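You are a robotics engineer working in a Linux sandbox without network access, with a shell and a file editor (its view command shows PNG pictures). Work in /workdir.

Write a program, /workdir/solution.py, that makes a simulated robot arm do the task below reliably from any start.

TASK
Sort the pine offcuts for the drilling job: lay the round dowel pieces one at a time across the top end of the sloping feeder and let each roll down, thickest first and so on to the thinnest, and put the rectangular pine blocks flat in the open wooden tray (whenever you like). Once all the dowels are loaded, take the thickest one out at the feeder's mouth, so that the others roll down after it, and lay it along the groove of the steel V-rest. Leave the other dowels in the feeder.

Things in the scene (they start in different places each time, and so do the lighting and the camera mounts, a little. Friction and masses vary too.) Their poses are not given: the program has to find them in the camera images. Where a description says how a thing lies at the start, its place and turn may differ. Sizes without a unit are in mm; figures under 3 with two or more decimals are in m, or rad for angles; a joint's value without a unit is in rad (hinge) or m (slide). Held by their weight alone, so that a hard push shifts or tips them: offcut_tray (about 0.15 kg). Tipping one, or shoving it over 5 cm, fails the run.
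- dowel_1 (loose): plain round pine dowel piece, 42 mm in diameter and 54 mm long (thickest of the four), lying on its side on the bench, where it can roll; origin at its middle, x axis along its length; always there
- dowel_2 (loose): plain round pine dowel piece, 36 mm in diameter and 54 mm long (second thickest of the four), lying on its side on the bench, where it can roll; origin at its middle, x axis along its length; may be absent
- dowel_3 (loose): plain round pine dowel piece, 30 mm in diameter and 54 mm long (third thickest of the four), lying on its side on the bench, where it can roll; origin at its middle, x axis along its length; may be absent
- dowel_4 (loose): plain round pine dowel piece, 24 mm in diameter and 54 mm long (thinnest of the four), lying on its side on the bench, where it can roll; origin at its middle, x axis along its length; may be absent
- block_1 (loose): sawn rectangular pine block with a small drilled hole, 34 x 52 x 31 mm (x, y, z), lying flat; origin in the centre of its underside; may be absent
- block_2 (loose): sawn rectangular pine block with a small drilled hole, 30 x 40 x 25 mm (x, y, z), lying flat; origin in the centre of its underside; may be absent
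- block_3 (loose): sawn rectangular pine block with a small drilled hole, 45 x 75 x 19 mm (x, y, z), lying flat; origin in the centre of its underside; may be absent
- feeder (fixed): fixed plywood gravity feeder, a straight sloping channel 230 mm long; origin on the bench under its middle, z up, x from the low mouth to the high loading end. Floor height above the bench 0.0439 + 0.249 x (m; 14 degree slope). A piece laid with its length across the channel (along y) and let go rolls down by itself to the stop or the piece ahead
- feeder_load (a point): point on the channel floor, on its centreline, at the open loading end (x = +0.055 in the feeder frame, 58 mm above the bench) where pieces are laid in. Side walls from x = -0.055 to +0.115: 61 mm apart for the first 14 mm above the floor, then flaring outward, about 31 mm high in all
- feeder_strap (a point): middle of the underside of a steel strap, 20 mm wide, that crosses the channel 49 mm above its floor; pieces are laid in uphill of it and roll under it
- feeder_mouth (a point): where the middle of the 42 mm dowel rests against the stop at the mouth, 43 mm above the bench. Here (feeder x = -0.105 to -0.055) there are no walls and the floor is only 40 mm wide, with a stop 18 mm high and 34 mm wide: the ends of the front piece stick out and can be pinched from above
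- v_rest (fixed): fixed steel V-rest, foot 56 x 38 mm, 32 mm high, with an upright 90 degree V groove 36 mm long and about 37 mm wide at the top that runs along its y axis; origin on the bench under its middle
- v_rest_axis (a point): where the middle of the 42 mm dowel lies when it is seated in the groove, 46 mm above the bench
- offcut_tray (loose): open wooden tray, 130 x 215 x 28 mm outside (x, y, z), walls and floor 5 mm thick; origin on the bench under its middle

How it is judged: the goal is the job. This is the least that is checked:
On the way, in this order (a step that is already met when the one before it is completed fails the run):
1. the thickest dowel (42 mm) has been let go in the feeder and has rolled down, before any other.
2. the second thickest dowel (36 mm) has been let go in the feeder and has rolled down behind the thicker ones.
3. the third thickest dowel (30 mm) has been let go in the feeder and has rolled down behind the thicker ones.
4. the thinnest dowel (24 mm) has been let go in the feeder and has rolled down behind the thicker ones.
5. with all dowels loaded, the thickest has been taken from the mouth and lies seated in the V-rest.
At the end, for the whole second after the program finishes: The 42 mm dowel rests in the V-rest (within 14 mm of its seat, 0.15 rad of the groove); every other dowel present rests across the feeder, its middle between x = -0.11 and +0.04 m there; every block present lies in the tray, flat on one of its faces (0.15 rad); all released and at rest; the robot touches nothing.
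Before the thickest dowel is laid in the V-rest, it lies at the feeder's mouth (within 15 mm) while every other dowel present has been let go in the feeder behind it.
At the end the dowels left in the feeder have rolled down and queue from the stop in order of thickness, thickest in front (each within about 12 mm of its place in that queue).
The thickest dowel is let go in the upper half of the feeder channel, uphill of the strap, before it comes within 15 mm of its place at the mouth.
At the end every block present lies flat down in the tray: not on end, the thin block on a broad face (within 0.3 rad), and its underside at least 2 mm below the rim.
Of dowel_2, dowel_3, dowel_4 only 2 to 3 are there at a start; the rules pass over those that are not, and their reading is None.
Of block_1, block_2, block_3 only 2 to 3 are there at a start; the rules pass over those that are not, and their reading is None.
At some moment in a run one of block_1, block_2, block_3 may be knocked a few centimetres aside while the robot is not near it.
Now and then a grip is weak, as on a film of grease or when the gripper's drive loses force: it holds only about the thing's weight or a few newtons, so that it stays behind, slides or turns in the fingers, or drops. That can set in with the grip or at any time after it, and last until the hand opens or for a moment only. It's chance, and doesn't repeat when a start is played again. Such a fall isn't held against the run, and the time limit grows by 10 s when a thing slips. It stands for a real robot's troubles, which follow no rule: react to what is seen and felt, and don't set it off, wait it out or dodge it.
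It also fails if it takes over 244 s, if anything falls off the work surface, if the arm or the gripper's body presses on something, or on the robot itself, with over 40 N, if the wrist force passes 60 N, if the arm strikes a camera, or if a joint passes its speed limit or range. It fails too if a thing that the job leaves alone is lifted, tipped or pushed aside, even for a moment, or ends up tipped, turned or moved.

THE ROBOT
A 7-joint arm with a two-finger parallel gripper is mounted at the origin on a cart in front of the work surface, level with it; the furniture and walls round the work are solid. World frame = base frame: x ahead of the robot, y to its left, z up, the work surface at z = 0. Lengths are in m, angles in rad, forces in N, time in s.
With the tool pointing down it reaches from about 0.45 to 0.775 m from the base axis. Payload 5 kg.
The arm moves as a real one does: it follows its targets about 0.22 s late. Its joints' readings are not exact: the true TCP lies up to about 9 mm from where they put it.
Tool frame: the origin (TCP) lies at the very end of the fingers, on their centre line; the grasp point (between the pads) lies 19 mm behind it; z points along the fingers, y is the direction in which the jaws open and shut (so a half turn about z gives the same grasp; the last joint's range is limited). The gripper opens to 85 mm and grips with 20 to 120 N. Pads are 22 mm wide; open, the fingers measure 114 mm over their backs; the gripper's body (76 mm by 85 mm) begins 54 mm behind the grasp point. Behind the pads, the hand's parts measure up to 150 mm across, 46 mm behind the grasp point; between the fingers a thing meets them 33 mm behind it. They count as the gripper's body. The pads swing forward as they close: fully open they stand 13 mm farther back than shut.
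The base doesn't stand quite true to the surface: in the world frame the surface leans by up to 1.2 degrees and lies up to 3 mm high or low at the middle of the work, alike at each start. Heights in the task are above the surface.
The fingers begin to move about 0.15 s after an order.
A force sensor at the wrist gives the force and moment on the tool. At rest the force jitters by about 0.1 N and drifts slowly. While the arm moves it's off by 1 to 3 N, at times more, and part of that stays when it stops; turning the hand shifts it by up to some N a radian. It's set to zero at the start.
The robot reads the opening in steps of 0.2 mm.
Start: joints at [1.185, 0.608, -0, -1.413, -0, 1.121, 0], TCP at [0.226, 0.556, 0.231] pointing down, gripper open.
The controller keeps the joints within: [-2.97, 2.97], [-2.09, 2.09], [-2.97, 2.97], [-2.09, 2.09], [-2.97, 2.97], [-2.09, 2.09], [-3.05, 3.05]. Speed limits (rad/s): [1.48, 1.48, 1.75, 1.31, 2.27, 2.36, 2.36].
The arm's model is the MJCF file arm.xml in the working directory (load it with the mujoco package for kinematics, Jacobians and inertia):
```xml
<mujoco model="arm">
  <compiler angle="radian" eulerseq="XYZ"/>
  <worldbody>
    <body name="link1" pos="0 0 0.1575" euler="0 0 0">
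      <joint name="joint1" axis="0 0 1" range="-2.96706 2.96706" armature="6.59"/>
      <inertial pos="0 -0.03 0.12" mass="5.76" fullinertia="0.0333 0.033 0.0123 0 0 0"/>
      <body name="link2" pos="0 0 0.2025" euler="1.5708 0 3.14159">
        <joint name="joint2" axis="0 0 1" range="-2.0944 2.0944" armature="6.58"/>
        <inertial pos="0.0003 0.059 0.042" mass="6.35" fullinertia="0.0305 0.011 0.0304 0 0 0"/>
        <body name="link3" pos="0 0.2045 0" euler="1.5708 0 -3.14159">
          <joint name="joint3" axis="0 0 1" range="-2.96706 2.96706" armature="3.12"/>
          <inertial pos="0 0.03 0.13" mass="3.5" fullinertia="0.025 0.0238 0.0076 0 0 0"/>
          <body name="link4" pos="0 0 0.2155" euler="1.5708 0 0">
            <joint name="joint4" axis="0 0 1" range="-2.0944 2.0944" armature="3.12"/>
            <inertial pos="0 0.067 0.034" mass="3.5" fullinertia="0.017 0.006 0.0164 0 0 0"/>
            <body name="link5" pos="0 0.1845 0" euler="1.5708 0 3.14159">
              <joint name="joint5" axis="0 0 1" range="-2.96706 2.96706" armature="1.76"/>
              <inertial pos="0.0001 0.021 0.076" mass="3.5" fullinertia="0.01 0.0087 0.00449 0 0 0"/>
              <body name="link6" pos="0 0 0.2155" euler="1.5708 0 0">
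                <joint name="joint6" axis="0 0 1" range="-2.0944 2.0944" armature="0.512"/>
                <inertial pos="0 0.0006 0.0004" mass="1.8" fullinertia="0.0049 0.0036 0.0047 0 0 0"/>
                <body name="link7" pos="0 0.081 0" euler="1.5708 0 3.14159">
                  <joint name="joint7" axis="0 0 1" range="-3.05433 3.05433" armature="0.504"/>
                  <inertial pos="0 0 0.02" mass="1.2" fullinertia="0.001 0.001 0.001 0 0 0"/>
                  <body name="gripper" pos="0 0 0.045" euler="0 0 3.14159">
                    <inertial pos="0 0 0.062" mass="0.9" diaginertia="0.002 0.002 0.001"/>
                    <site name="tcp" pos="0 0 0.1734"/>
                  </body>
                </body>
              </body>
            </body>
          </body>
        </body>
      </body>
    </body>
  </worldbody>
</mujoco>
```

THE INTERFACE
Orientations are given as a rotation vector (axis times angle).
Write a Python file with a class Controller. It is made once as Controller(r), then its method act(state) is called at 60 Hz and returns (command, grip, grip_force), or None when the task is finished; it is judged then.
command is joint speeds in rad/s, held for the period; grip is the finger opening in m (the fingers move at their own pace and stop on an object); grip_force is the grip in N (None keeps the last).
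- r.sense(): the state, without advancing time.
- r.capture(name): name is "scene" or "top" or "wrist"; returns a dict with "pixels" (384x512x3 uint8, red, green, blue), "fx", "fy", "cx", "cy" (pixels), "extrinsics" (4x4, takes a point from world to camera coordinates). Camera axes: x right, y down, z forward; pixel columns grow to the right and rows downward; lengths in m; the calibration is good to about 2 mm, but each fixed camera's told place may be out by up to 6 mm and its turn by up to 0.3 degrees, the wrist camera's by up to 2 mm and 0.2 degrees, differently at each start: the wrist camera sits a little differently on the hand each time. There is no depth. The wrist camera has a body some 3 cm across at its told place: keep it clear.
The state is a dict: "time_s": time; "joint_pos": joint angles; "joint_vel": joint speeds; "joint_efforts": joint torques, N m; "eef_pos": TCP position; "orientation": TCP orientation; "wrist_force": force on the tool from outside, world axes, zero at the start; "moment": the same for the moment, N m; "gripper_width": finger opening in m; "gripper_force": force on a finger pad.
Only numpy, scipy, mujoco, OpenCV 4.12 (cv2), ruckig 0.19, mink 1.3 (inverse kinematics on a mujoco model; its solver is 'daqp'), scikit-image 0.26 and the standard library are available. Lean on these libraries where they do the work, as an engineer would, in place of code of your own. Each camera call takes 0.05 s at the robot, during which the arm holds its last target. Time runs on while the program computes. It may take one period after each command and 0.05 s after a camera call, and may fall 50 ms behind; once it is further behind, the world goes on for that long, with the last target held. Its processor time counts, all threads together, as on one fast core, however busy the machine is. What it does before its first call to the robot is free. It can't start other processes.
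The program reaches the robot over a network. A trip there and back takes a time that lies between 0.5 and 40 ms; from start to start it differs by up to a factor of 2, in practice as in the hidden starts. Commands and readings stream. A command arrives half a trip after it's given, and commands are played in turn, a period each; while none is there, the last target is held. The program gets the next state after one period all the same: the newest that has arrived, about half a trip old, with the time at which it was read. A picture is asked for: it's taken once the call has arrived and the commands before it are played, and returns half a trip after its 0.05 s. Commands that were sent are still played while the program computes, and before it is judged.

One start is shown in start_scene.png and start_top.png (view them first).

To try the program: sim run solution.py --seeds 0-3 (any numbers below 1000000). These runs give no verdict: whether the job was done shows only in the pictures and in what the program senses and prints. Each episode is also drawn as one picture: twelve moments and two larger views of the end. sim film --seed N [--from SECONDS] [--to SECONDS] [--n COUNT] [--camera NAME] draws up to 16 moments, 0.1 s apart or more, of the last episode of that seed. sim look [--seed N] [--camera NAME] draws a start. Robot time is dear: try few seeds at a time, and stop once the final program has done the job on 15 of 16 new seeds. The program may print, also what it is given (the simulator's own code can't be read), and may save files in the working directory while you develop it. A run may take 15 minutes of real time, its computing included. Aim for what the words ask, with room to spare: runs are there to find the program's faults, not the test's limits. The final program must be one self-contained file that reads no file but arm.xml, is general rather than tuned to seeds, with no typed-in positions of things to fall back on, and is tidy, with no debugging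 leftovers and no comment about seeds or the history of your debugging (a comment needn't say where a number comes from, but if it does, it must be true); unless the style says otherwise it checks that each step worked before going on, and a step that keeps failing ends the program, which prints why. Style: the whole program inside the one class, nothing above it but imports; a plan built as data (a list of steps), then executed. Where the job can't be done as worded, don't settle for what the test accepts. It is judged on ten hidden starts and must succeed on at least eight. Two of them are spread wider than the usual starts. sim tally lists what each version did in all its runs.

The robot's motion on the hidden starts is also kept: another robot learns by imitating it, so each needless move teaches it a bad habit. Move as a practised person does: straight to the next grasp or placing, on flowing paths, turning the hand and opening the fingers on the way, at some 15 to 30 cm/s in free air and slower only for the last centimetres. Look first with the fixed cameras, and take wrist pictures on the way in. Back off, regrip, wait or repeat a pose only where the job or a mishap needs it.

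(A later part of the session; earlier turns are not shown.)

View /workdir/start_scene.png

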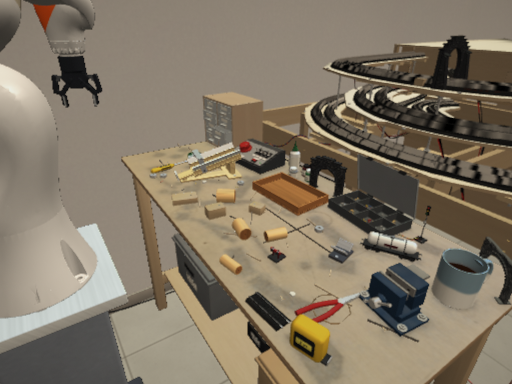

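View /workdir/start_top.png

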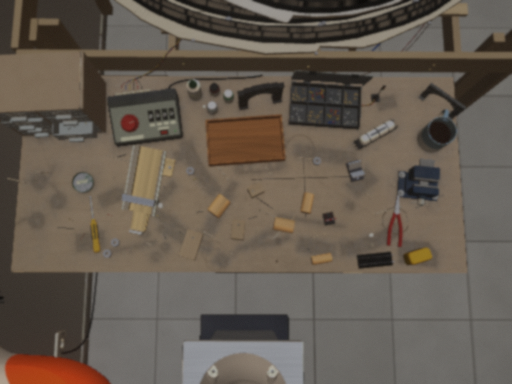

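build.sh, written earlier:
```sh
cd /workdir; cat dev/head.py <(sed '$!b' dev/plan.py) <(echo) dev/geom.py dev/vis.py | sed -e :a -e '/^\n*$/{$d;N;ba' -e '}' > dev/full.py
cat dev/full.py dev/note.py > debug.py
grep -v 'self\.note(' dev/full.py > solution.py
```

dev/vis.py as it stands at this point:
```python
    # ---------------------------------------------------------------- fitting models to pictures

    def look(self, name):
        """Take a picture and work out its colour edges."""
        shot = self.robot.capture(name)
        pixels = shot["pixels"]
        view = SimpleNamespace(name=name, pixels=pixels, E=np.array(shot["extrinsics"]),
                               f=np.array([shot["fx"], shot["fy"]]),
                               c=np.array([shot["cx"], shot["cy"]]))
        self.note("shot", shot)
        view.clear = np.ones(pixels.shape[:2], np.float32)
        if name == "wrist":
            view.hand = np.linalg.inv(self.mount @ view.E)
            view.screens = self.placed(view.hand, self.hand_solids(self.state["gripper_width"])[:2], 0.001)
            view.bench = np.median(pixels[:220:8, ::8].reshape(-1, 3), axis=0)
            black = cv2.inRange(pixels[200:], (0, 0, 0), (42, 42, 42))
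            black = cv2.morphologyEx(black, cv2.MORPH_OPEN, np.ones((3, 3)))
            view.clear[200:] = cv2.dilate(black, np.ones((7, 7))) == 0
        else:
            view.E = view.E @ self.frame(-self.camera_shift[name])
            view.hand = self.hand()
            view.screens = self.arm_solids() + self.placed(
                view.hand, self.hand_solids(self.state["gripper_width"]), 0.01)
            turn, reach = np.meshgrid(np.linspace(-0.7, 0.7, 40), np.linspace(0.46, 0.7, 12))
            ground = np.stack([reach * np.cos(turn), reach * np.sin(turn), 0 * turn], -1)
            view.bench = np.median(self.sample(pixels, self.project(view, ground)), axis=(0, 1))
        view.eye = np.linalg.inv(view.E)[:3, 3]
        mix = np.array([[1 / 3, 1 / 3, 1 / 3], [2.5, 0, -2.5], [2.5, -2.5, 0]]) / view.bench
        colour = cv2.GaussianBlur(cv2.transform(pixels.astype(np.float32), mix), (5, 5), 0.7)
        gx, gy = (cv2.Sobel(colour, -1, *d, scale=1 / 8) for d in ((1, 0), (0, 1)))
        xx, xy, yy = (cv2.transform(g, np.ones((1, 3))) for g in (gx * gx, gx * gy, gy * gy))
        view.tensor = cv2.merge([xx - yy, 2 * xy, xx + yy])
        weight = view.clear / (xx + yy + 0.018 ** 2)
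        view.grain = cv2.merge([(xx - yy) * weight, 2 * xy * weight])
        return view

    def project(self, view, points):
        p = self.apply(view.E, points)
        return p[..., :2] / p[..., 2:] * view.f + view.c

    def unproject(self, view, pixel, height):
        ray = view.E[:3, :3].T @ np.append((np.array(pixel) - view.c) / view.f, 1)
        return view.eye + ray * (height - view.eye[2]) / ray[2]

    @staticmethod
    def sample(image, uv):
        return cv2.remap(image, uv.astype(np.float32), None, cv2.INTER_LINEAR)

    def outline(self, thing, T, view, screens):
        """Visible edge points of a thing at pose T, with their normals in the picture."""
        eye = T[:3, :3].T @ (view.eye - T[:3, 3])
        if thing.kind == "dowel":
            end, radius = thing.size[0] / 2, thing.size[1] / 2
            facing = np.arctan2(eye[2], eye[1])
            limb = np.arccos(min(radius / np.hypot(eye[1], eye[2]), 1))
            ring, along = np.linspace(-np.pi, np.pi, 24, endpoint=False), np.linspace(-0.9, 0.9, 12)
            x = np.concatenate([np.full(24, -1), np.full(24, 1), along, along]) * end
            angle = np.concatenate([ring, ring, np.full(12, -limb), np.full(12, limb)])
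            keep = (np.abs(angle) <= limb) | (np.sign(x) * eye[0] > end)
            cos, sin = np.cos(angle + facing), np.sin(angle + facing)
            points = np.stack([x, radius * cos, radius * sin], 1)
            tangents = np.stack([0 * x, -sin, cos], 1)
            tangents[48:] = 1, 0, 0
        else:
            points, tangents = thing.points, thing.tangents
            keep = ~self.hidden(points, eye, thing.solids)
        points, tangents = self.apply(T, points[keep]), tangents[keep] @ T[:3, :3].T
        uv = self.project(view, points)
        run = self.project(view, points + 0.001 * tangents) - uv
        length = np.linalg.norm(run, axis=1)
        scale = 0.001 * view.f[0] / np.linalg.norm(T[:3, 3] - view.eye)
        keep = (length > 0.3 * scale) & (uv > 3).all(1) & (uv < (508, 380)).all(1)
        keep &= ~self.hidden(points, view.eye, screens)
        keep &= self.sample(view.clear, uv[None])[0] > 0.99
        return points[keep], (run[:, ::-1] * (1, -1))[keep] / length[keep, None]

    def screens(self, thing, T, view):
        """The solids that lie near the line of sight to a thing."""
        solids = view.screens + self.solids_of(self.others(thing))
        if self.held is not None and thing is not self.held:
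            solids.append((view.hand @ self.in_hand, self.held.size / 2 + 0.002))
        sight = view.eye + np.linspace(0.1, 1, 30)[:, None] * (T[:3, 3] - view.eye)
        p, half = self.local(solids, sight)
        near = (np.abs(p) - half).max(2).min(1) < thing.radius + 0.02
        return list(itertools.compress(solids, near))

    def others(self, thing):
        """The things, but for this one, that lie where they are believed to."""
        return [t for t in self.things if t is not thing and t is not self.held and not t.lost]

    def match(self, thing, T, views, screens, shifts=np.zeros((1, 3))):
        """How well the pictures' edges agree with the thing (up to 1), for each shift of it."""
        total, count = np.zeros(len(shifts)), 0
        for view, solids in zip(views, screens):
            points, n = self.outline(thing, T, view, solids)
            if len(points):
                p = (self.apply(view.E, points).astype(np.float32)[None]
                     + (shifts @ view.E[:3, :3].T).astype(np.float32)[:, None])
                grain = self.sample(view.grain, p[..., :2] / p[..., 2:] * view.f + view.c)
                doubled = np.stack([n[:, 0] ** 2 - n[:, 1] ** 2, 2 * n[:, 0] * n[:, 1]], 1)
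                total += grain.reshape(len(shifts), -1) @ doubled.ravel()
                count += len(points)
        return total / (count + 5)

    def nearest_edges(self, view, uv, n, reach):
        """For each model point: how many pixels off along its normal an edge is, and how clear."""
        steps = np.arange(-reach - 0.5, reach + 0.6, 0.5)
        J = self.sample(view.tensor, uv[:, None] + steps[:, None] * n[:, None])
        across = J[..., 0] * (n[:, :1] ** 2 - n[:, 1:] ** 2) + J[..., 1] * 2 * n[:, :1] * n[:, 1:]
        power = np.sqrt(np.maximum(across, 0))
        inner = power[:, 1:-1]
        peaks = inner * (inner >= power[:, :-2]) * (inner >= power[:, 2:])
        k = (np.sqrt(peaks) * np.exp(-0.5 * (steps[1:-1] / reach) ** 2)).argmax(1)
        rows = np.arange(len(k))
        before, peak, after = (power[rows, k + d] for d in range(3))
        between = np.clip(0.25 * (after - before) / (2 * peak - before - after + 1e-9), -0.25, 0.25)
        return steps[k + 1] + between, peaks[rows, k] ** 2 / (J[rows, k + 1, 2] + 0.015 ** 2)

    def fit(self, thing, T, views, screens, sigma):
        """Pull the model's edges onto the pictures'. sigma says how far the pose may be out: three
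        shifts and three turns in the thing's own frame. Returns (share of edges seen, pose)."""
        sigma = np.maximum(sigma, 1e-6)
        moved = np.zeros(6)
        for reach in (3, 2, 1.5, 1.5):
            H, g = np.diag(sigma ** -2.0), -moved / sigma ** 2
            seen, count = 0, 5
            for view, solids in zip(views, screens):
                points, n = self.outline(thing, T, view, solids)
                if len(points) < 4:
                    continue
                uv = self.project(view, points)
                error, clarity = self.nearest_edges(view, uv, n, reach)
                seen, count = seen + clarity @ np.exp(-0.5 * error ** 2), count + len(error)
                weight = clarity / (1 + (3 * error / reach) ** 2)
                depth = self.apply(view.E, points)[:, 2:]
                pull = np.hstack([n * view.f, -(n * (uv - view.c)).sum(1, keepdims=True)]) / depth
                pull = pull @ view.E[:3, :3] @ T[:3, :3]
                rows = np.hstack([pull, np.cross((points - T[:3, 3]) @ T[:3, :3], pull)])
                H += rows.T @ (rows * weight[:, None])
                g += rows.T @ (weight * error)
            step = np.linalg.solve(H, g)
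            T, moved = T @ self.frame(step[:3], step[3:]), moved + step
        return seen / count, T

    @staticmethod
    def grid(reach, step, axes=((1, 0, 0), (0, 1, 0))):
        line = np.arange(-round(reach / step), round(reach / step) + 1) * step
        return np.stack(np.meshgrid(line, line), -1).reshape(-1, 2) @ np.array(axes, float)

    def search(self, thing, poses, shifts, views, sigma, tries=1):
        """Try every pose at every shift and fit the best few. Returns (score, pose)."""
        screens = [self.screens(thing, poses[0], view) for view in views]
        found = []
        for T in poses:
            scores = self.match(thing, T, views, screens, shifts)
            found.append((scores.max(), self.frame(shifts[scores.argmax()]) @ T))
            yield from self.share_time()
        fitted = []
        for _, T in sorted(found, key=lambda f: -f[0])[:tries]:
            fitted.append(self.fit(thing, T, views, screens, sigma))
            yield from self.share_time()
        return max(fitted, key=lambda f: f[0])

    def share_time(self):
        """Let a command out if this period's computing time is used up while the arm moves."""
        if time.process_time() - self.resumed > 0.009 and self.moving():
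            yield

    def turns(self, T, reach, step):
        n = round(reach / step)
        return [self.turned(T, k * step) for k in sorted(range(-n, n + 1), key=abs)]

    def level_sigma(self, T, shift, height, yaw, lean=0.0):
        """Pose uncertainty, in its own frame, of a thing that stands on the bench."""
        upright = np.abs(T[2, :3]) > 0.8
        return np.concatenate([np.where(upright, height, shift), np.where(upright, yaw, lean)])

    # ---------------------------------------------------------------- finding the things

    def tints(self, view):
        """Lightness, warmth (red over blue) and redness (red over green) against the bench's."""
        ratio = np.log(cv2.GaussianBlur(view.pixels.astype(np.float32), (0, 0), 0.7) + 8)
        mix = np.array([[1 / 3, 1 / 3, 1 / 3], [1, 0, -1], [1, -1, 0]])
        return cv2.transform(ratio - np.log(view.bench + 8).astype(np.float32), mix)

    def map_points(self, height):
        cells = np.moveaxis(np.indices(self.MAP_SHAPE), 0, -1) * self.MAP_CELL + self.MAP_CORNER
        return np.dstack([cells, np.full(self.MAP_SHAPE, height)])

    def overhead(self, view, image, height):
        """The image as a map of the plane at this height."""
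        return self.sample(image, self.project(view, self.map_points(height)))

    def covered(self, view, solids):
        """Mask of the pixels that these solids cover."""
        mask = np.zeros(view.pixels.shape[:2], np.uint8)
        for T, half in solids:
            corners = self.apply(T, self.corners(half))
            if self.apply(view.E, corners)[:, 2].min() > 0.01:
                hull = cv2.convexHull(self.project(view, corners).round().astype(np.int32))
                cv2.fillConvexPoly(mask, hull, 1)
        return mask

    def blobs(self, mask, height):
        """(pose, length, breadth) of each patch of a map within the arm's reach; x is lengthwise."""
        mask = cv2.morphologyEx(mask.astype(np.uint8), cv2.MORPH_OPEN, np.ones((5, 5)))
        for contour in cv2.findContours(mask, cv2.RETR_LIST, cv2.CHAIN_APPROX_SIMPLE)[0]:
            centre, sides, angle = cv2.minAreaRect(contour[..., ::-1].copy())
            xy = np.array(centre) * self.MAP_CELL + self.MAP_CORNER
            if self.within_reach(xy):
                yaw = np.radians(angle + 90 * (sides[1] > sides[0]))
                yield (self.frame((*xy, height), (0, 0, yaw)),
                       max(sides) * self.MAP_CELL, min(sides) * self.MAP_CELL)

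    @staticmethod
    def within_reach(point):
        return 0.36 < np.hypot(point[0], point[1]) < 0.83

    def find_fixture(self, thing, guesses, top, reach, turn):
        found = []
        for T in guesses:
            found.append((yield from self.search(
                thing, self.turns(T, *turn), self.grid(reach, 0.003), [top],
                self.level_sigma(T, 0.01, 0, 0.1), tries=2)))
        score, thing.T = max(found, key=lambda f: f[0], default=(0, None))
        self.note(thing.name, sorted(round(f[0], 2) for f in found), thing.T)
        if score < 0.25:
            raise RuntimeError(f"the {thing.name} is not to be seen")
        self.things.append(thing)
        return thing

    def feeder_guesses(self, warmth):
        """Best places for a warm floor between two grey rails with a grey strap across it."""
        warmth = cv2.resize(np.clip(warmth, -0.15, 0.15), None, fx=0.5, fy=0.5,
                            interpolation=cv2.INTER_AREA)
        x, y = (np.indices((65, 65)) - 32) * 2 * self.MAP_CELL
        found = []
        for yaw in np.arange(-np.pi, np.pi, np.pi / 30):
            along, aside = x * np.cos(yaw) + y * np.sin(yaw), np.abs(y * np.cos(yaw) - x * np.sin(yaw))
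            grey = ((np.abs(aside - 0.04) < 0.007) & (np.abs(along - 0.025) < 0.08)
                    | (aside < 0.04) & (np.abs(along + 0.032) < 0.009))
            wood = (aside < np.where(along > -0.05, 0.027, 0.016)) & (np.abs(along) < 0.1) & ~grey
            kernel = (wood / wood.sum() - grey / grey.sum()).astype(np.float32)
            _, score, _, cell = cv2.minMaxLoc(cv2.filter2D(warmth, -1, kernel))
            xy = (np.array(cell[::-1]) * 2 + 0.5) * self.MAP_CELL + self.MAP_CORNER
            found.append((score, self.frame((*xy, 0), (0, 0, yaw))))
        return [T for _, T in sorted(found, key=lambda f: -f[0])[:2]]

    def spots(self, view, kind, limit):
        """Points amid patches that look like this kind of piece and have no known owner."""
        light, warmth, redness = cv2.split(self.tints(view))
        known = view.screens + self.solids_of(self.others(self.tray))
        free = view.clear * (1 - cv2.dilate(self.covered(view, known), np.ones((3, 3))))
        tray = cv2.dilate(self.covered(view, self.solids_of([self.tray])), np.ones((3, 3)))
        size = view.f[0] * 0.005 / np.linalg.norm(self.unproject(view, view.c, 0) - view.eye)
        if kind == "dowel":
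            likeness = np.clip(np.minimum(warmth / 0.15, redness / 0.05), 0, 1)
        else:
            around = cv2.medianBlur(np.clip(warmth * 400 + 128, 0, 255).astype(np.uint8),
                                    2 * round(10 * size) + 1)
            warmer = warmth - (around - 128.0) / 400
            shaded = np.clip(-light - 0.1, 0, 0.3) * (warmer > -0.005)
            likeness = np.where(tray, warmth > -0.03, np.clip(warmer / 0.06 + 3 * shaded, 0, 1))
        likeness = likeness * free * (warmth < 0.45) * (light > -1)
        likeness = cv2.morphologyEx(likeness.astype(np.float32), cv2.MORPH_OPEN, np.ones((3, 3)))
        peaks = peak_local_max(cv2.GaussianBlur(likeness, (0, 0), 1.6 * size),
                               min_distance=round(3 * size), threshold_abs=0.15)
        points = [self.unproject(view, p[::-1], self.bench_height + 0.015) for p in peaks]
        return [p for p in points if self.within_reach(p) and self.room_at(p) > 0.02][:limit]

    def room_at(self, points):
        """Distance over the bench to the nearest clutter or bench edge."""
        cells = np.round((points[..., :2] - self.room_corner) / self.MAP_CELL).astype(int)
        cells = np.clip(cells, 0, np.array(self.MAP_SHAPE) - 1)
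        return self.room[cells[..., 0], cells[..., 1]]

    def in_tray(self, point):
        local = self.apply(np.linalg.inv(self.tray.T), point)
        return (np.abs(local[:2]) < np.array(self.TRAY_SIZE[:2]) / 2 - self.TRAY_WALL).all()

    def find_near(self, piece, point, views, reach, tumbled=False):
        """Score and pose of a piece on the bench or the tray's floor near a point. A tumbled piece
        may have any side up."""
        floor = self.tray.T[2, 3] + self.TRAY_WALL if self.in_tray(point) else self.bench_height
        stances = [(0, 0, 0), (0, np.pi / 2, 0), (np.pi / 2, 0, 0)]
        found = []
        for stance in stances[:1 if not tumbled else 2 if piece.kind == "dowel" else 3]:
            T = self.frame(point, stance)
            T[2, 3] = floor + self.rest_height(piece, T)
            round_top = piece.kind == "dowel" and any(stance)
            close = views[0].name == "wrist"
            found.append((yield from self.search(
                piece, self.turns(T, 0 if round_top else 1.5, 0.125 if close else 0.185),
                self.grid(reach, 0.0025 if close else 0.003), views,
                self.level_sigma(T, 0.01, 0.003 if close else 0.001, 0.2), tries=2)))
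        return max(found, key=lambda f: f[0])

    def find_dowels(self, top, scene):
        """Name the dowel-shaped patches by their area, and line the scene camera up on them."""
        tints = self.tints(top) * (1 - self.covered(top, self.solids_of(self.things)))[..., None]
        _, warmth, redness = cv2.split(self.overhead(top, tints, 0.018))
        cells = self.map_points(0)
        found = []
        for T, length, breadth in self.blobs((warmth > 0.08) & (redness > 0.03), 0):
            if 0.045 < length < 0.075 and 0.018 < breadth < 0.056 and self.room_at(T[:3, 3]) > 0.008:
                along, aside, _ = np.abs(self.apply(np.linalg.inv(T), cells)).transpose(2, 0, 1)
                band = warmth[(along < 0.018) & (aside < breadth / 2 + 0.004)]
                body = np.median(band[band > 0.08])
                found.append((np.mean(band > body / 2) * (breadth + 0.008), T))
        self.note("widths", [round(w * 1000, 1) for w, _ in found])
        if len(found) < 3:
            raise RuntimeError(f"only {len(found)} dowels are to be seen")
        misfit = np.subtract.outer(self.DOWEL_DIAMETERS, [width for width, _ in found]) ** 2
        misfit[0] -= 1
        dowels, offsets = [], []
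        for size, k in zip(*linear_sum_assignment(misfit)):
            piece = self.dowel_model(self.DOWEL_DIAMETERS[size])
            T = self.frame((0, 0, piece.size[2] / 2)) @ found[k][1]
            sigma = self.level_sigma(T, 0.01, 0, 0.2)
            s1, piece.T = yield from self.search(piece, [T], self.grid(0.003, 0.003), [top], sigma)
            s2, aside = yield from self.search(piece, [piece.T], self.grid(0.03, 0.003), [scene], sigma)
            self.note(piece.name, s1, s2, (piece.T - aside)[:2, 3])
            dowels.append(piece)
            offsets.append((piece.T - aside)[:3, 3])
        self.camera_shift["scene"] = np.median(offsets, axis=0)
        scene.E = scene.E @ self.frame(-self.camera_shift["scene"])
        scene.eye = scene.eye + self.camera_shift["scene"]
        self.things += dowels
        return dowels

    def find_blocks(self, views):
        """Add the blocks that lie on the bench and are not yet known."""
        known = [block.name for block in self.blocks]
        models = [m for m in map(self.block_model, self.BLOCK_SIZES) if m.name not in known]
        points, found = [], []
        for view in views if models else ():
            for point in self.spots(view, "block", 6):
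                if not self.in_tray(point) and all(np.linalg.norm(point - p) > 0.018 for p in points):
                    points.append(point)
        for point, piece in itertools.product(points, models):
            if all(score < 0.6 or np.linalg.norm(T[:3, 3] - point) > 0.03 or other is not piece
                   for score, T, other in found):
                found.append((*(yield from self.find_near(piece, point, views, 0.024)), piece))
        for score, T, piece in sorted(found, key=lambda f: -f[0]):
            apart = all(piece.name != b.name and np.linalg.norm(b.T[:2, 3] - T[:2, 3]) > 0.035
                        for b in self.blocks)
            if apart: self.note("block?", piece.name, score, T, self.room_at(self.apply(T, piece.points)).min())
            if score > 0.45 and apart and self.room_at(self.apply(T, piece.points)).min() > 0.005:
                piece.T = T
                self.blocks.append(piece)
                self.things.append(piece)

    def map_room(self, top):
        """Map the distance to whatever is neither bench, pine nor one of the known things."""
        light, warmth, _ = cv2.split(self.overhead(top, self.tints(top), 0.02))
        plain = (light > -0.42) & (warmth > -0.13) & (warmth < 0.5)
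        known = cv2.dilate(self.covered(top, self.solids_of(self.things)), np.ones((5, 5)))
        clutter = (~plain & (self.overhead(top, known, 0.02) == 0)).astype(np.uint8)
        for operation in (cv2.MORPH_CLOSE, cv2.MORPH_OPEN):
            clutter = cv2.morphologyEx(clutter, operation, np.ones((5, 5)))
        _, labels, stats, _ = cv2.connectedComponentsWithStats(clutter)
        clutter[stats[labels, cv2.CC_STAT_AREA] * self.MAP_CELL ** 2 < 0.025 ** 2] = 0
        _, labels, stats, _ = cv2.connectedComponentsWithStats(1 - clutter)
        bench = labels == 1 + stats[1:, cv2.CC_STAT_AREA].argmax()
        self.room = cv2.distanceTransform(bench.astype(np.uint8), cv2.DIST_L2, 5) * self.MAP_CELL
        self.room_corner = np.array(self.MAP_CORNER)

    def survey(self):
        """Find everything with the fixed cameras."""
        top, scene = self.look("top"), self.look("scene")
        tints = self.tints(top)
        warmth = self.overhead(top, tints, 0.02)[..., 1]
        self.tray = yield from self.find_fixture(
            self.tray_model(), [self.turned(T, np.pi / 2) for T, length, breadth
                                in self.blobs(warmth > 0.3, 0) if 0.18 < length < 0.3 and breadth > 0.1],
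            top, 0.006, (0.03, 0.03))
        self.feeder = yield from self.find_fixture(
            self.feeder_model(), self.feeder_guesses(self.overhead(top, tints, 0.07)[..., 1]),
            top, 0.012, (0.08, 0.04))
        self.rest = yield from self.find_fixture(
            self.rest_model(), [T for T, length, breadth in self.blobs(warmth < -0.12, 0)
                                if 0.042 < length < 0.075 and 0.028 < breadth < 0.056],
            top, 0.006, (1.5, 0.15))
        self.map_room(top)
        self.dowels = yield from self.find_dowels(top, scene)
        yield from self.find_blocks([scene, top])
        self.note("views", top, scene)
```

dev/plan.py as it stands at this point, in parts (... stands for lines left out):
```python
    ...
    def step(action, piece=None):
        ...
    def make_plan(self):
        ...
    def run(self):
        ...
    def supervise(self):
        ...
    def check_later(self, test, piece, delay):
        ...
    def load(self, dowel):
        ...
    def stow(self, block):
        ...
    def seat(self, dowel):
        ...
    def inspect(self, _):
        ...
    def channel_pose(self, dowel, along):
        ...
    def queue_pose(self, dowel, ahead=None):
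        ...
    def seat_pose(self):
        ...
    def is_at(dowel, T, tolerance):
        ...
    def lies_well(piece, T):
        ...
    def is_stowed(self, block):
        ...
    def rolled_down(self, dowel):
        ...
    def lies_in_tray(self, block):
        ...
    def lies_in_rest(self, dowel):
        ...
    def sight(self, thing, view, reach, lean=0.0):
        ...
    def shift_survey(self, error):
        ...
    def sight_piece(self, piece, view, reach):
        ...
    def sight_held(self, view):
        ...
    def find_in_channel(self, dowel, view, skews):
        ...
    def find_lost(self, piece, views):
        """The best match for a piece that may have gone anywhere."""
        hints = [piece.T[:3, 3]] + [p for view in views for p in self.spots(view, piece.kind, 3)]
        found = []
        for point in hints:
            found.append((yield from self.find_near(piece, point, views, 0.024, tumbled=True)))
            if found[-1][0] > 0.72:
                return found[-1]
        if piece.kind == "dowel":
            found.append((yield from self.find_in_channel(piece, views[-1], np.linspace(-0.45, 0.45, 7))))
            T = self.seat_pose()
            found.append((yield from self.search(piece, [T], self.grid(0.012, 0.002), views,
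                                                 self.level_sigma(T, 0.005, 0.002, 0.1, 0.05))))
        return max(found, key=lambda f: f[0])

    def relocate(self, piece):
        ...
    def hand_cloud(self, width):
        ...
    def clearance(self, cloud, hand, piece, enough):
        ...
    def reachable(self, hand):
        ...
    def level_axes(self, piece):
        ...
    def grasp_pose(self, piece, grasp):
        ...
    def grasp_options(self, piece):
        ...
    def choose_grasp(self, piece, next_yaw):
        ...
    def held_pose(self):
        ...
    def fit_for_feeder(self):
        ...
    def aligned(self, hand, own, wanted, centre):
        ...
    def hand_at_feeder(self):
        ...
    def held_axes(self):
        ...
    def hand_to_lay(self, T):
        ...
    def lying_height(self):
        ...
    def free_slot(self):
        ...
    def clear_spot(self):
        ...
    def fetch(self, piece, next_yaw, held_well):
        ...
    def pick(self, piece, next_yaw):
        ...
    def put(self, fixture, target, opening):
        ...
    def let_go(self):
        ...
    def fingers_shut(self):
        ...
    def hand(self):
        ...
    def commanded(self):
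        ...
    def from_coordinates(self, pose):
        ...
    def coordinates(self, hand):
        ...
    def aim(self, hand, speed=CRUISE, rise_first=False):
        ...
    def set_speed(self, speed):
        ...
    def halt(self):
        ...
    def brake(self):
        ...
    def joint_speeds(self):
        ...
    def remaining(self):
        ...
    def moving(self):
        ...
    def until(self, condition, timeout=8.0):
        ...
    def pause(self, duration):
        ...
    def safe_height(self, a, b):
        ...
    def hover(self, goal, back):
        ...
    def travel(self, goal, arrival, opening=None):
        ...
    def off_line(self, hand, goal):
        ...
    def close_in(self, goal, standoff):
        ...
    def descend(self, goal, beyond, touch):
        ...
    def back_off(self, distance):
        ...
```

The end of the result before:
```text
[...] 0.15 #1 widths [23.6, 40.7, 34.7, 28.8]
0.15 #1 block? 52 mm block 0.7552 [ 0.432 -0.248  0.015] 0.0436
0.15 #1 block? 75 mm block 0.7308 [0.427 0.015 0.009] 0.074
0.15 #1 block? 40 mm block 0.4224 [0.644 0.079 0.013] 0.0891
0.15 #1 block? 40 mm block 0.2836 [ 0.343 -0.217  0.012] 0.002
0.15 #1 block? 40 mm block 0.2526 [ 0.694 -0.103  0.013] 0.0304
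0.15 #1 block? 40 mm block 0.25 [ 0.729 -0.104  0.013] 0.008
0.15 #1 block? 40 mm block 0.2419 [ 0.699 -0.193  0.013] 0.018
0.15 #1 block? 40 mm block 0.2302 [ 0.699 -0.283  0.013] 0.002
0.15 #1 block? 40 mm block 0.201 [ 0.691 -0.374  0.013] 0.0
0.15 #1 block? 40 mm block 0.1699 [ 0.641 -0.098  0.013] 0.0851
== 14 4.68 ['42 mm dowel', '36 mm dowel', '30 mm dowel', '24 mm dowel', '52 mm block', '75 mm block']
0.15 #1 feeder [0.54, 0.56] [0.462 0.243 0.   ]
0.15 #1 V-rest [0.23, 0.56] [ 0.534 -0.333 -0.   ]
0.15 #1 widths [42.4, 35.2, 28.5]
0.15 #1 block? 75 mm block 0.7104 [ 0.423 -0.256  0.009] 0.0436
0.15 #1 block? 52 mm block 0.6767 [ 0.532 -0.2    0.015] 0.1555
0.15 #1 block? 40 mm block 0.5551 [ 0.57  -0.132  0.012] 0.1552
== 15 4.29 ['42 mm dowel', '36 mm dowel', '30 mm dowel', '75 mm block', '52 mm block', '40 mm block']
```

```bash
cd /workdir; python - <<'E'
s=open('dev/vis.py').read()
s=s.replace("def spots(self, view, kind, limit):","def spots(self, view, kind, limit, tray_too):")
s=s.replace("likeness = np.where(tray, warmth > -0.03, np.clip(warmer / 0.06 + 3 * shaded, 0, 1))","likeness = np.where(tray, tray_too & (warmth > -0.03), np.clip(warmer / 0.06 + 3 * shaded, 0, 1))")
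s=s.replace('self.spots(view, "block", 6)','self.spots(view, "block", 6, False)').replace("if not self.in_tray(point) and all(np","if all(np")
s=s.replace('''            if apart: self.note("block?", piece.name, score, T, self.room_at(self.apply(T, piece.points)).min())
            if score > 0.45 and apart and self.room_at(self.apply(T, piece.points)).min() > 0.005:
''','''            edges = self.apply(T, piece.points)
            if (score > 0.45 and apart and self.room_at(edges).min() > 0.003
                    and self.distance(edges, self.solids_of(self.others(None))).min() > -0.002):
                self.note("block", piece.name, score, T)
''')
s=s.replace('''        return [p for p in points if self.within_reach(p) and self.room_at(p) > 0.02][:limit]''','''        return [p for p in points if self.within_reach(p) and self.room_at(p) > 0.02][:limit]''')
open('dev/vis.py','w').write(s)
s=open('dev/plan.py').read()
s=s.replace("self.spots(view, piece.kind, 3)","self.spots(view, piece.kind, 3, True)")
open('dev/plan.py','w').write(s)
E
bash dev/build.sh; time sim run debug.py --seeds 0
```

```text
seed 0: stopped at 10.83 s: the program stopped with an error, or used up its computing time (10.83 s, 1.72 s of it while the program computed)
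  peaks (forces smoothed over 0.04 s; joint_speed as a share of its limit): {'wrist_N': 23.91, 'joint_speed': 0.44}
  printed:
    Traceback (most recent call last):
      File "/workdir/debug.py", line 74, in act
        if next(self.job, "finished") == "finished":
           ~~~~^^^^^^^^^^^^^^^^^^^^^^
      File "/workdir/debug.py", line 103, in run
        for _ in step.action(step.piece):
                 ~~~~~~~~~~~^^^^^^^^^^^^
      File "/workdir/debug.py", line 137, in load
        if dowel in self.queue:
           ^^^^^^^^^^^^^^^^^^^
    ValueError: The truth value of an array with more than one element is ambiguous. Use a.any() or a.all()
    0.05 #1 tray [0.48] [ 0.657 -0.012 -0.   ]
    0.05 #1 feeder [0.61, 0.61] [0.545 0.26  0.   ]
    0.05 #1 V-rest [0.29, 0.47] [ 0.606 -0.367 -0.   ]
    0.05 #1 widths [24.3, 39.9, 28.2, 32.9]
    0.05 #1 42 mm dowel 0.7028 0.7947 [ 0.002 -0.   ]
    0.05 #1 36 mm dowel 0.7405 0.7487 [ 0.003 -0.002]
    0.05 #1 30 mm dowel 0.7251 0.7809 [ 0.002 -0.001]
    0.05 #1 24 mm dowel 0.6856 0.7877 [0.002 0.   ]
    0.05 #1 block 75 mm block 0.6929 [ 0.404 -0.181  0.009]
    0.05 #1 block 52 mm block 0.6602 [ 0.455 -0.266  0.014]
    0.05 #1 step load 42 mm dowel
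    0.05 #1 grasp {'axis': 1.0, 'turn': -1.571, 'roll': 0.0, 'pitch': 0.0, 'width': 0.042, 'opening': 0.064} 0.0328
    4.63 #2 sight 42 mm dowel 0.833 [ 1.257 -4.567 -0.702] [ 0.504 -0.066  0.02 ] 0.2274
    4.67 #2 grasp {'axis': 1.0, 'turn': -1.571, 'roll': 0.0, 'pitch': 0.0, 'width': 0.042, 'opening': 0.064} 0.0328
    4.93 #3 sight 42 mm dowel 0.8527 [-0.662  0.598 -0.026] [ 0.503 -0.065  0.02 ] 0.2288
    6.47 #3 descend 1.4982 -0.1587 0.0646
    6.85 #3 gripped 0.0409 39.1295 [-1.22   0.089  9.161]
    8.67 #4 sight feeder 0.5426 [-1.396  6.109  0.307] [ 0.545  0.261 -0.   ] -0.1918
    8.73 #4 held 0.4836 0.4836 [-1.151  0.596  2.669] [-0.     0.002 -0.   ]
    9.05 #5 sight feeder 0.7058 [ 2.27  -0.714  4.699] [0.547 0.26  0.004] -0.1954
    9.12 #5 held 0.5173 0.5173 [-0.243  0.338  0.53 ] [-0.     0.004  0.002]
    10.37 #5 descend -4.5608 1.436 0.2926
    10.83 #5 step load 36 mm dowel
seed 0 drawn, picture: /workdir/pics/film_18_0.png
1 run

real	1m0.222s
user	0m0.043s
sys	0m0.011s
```

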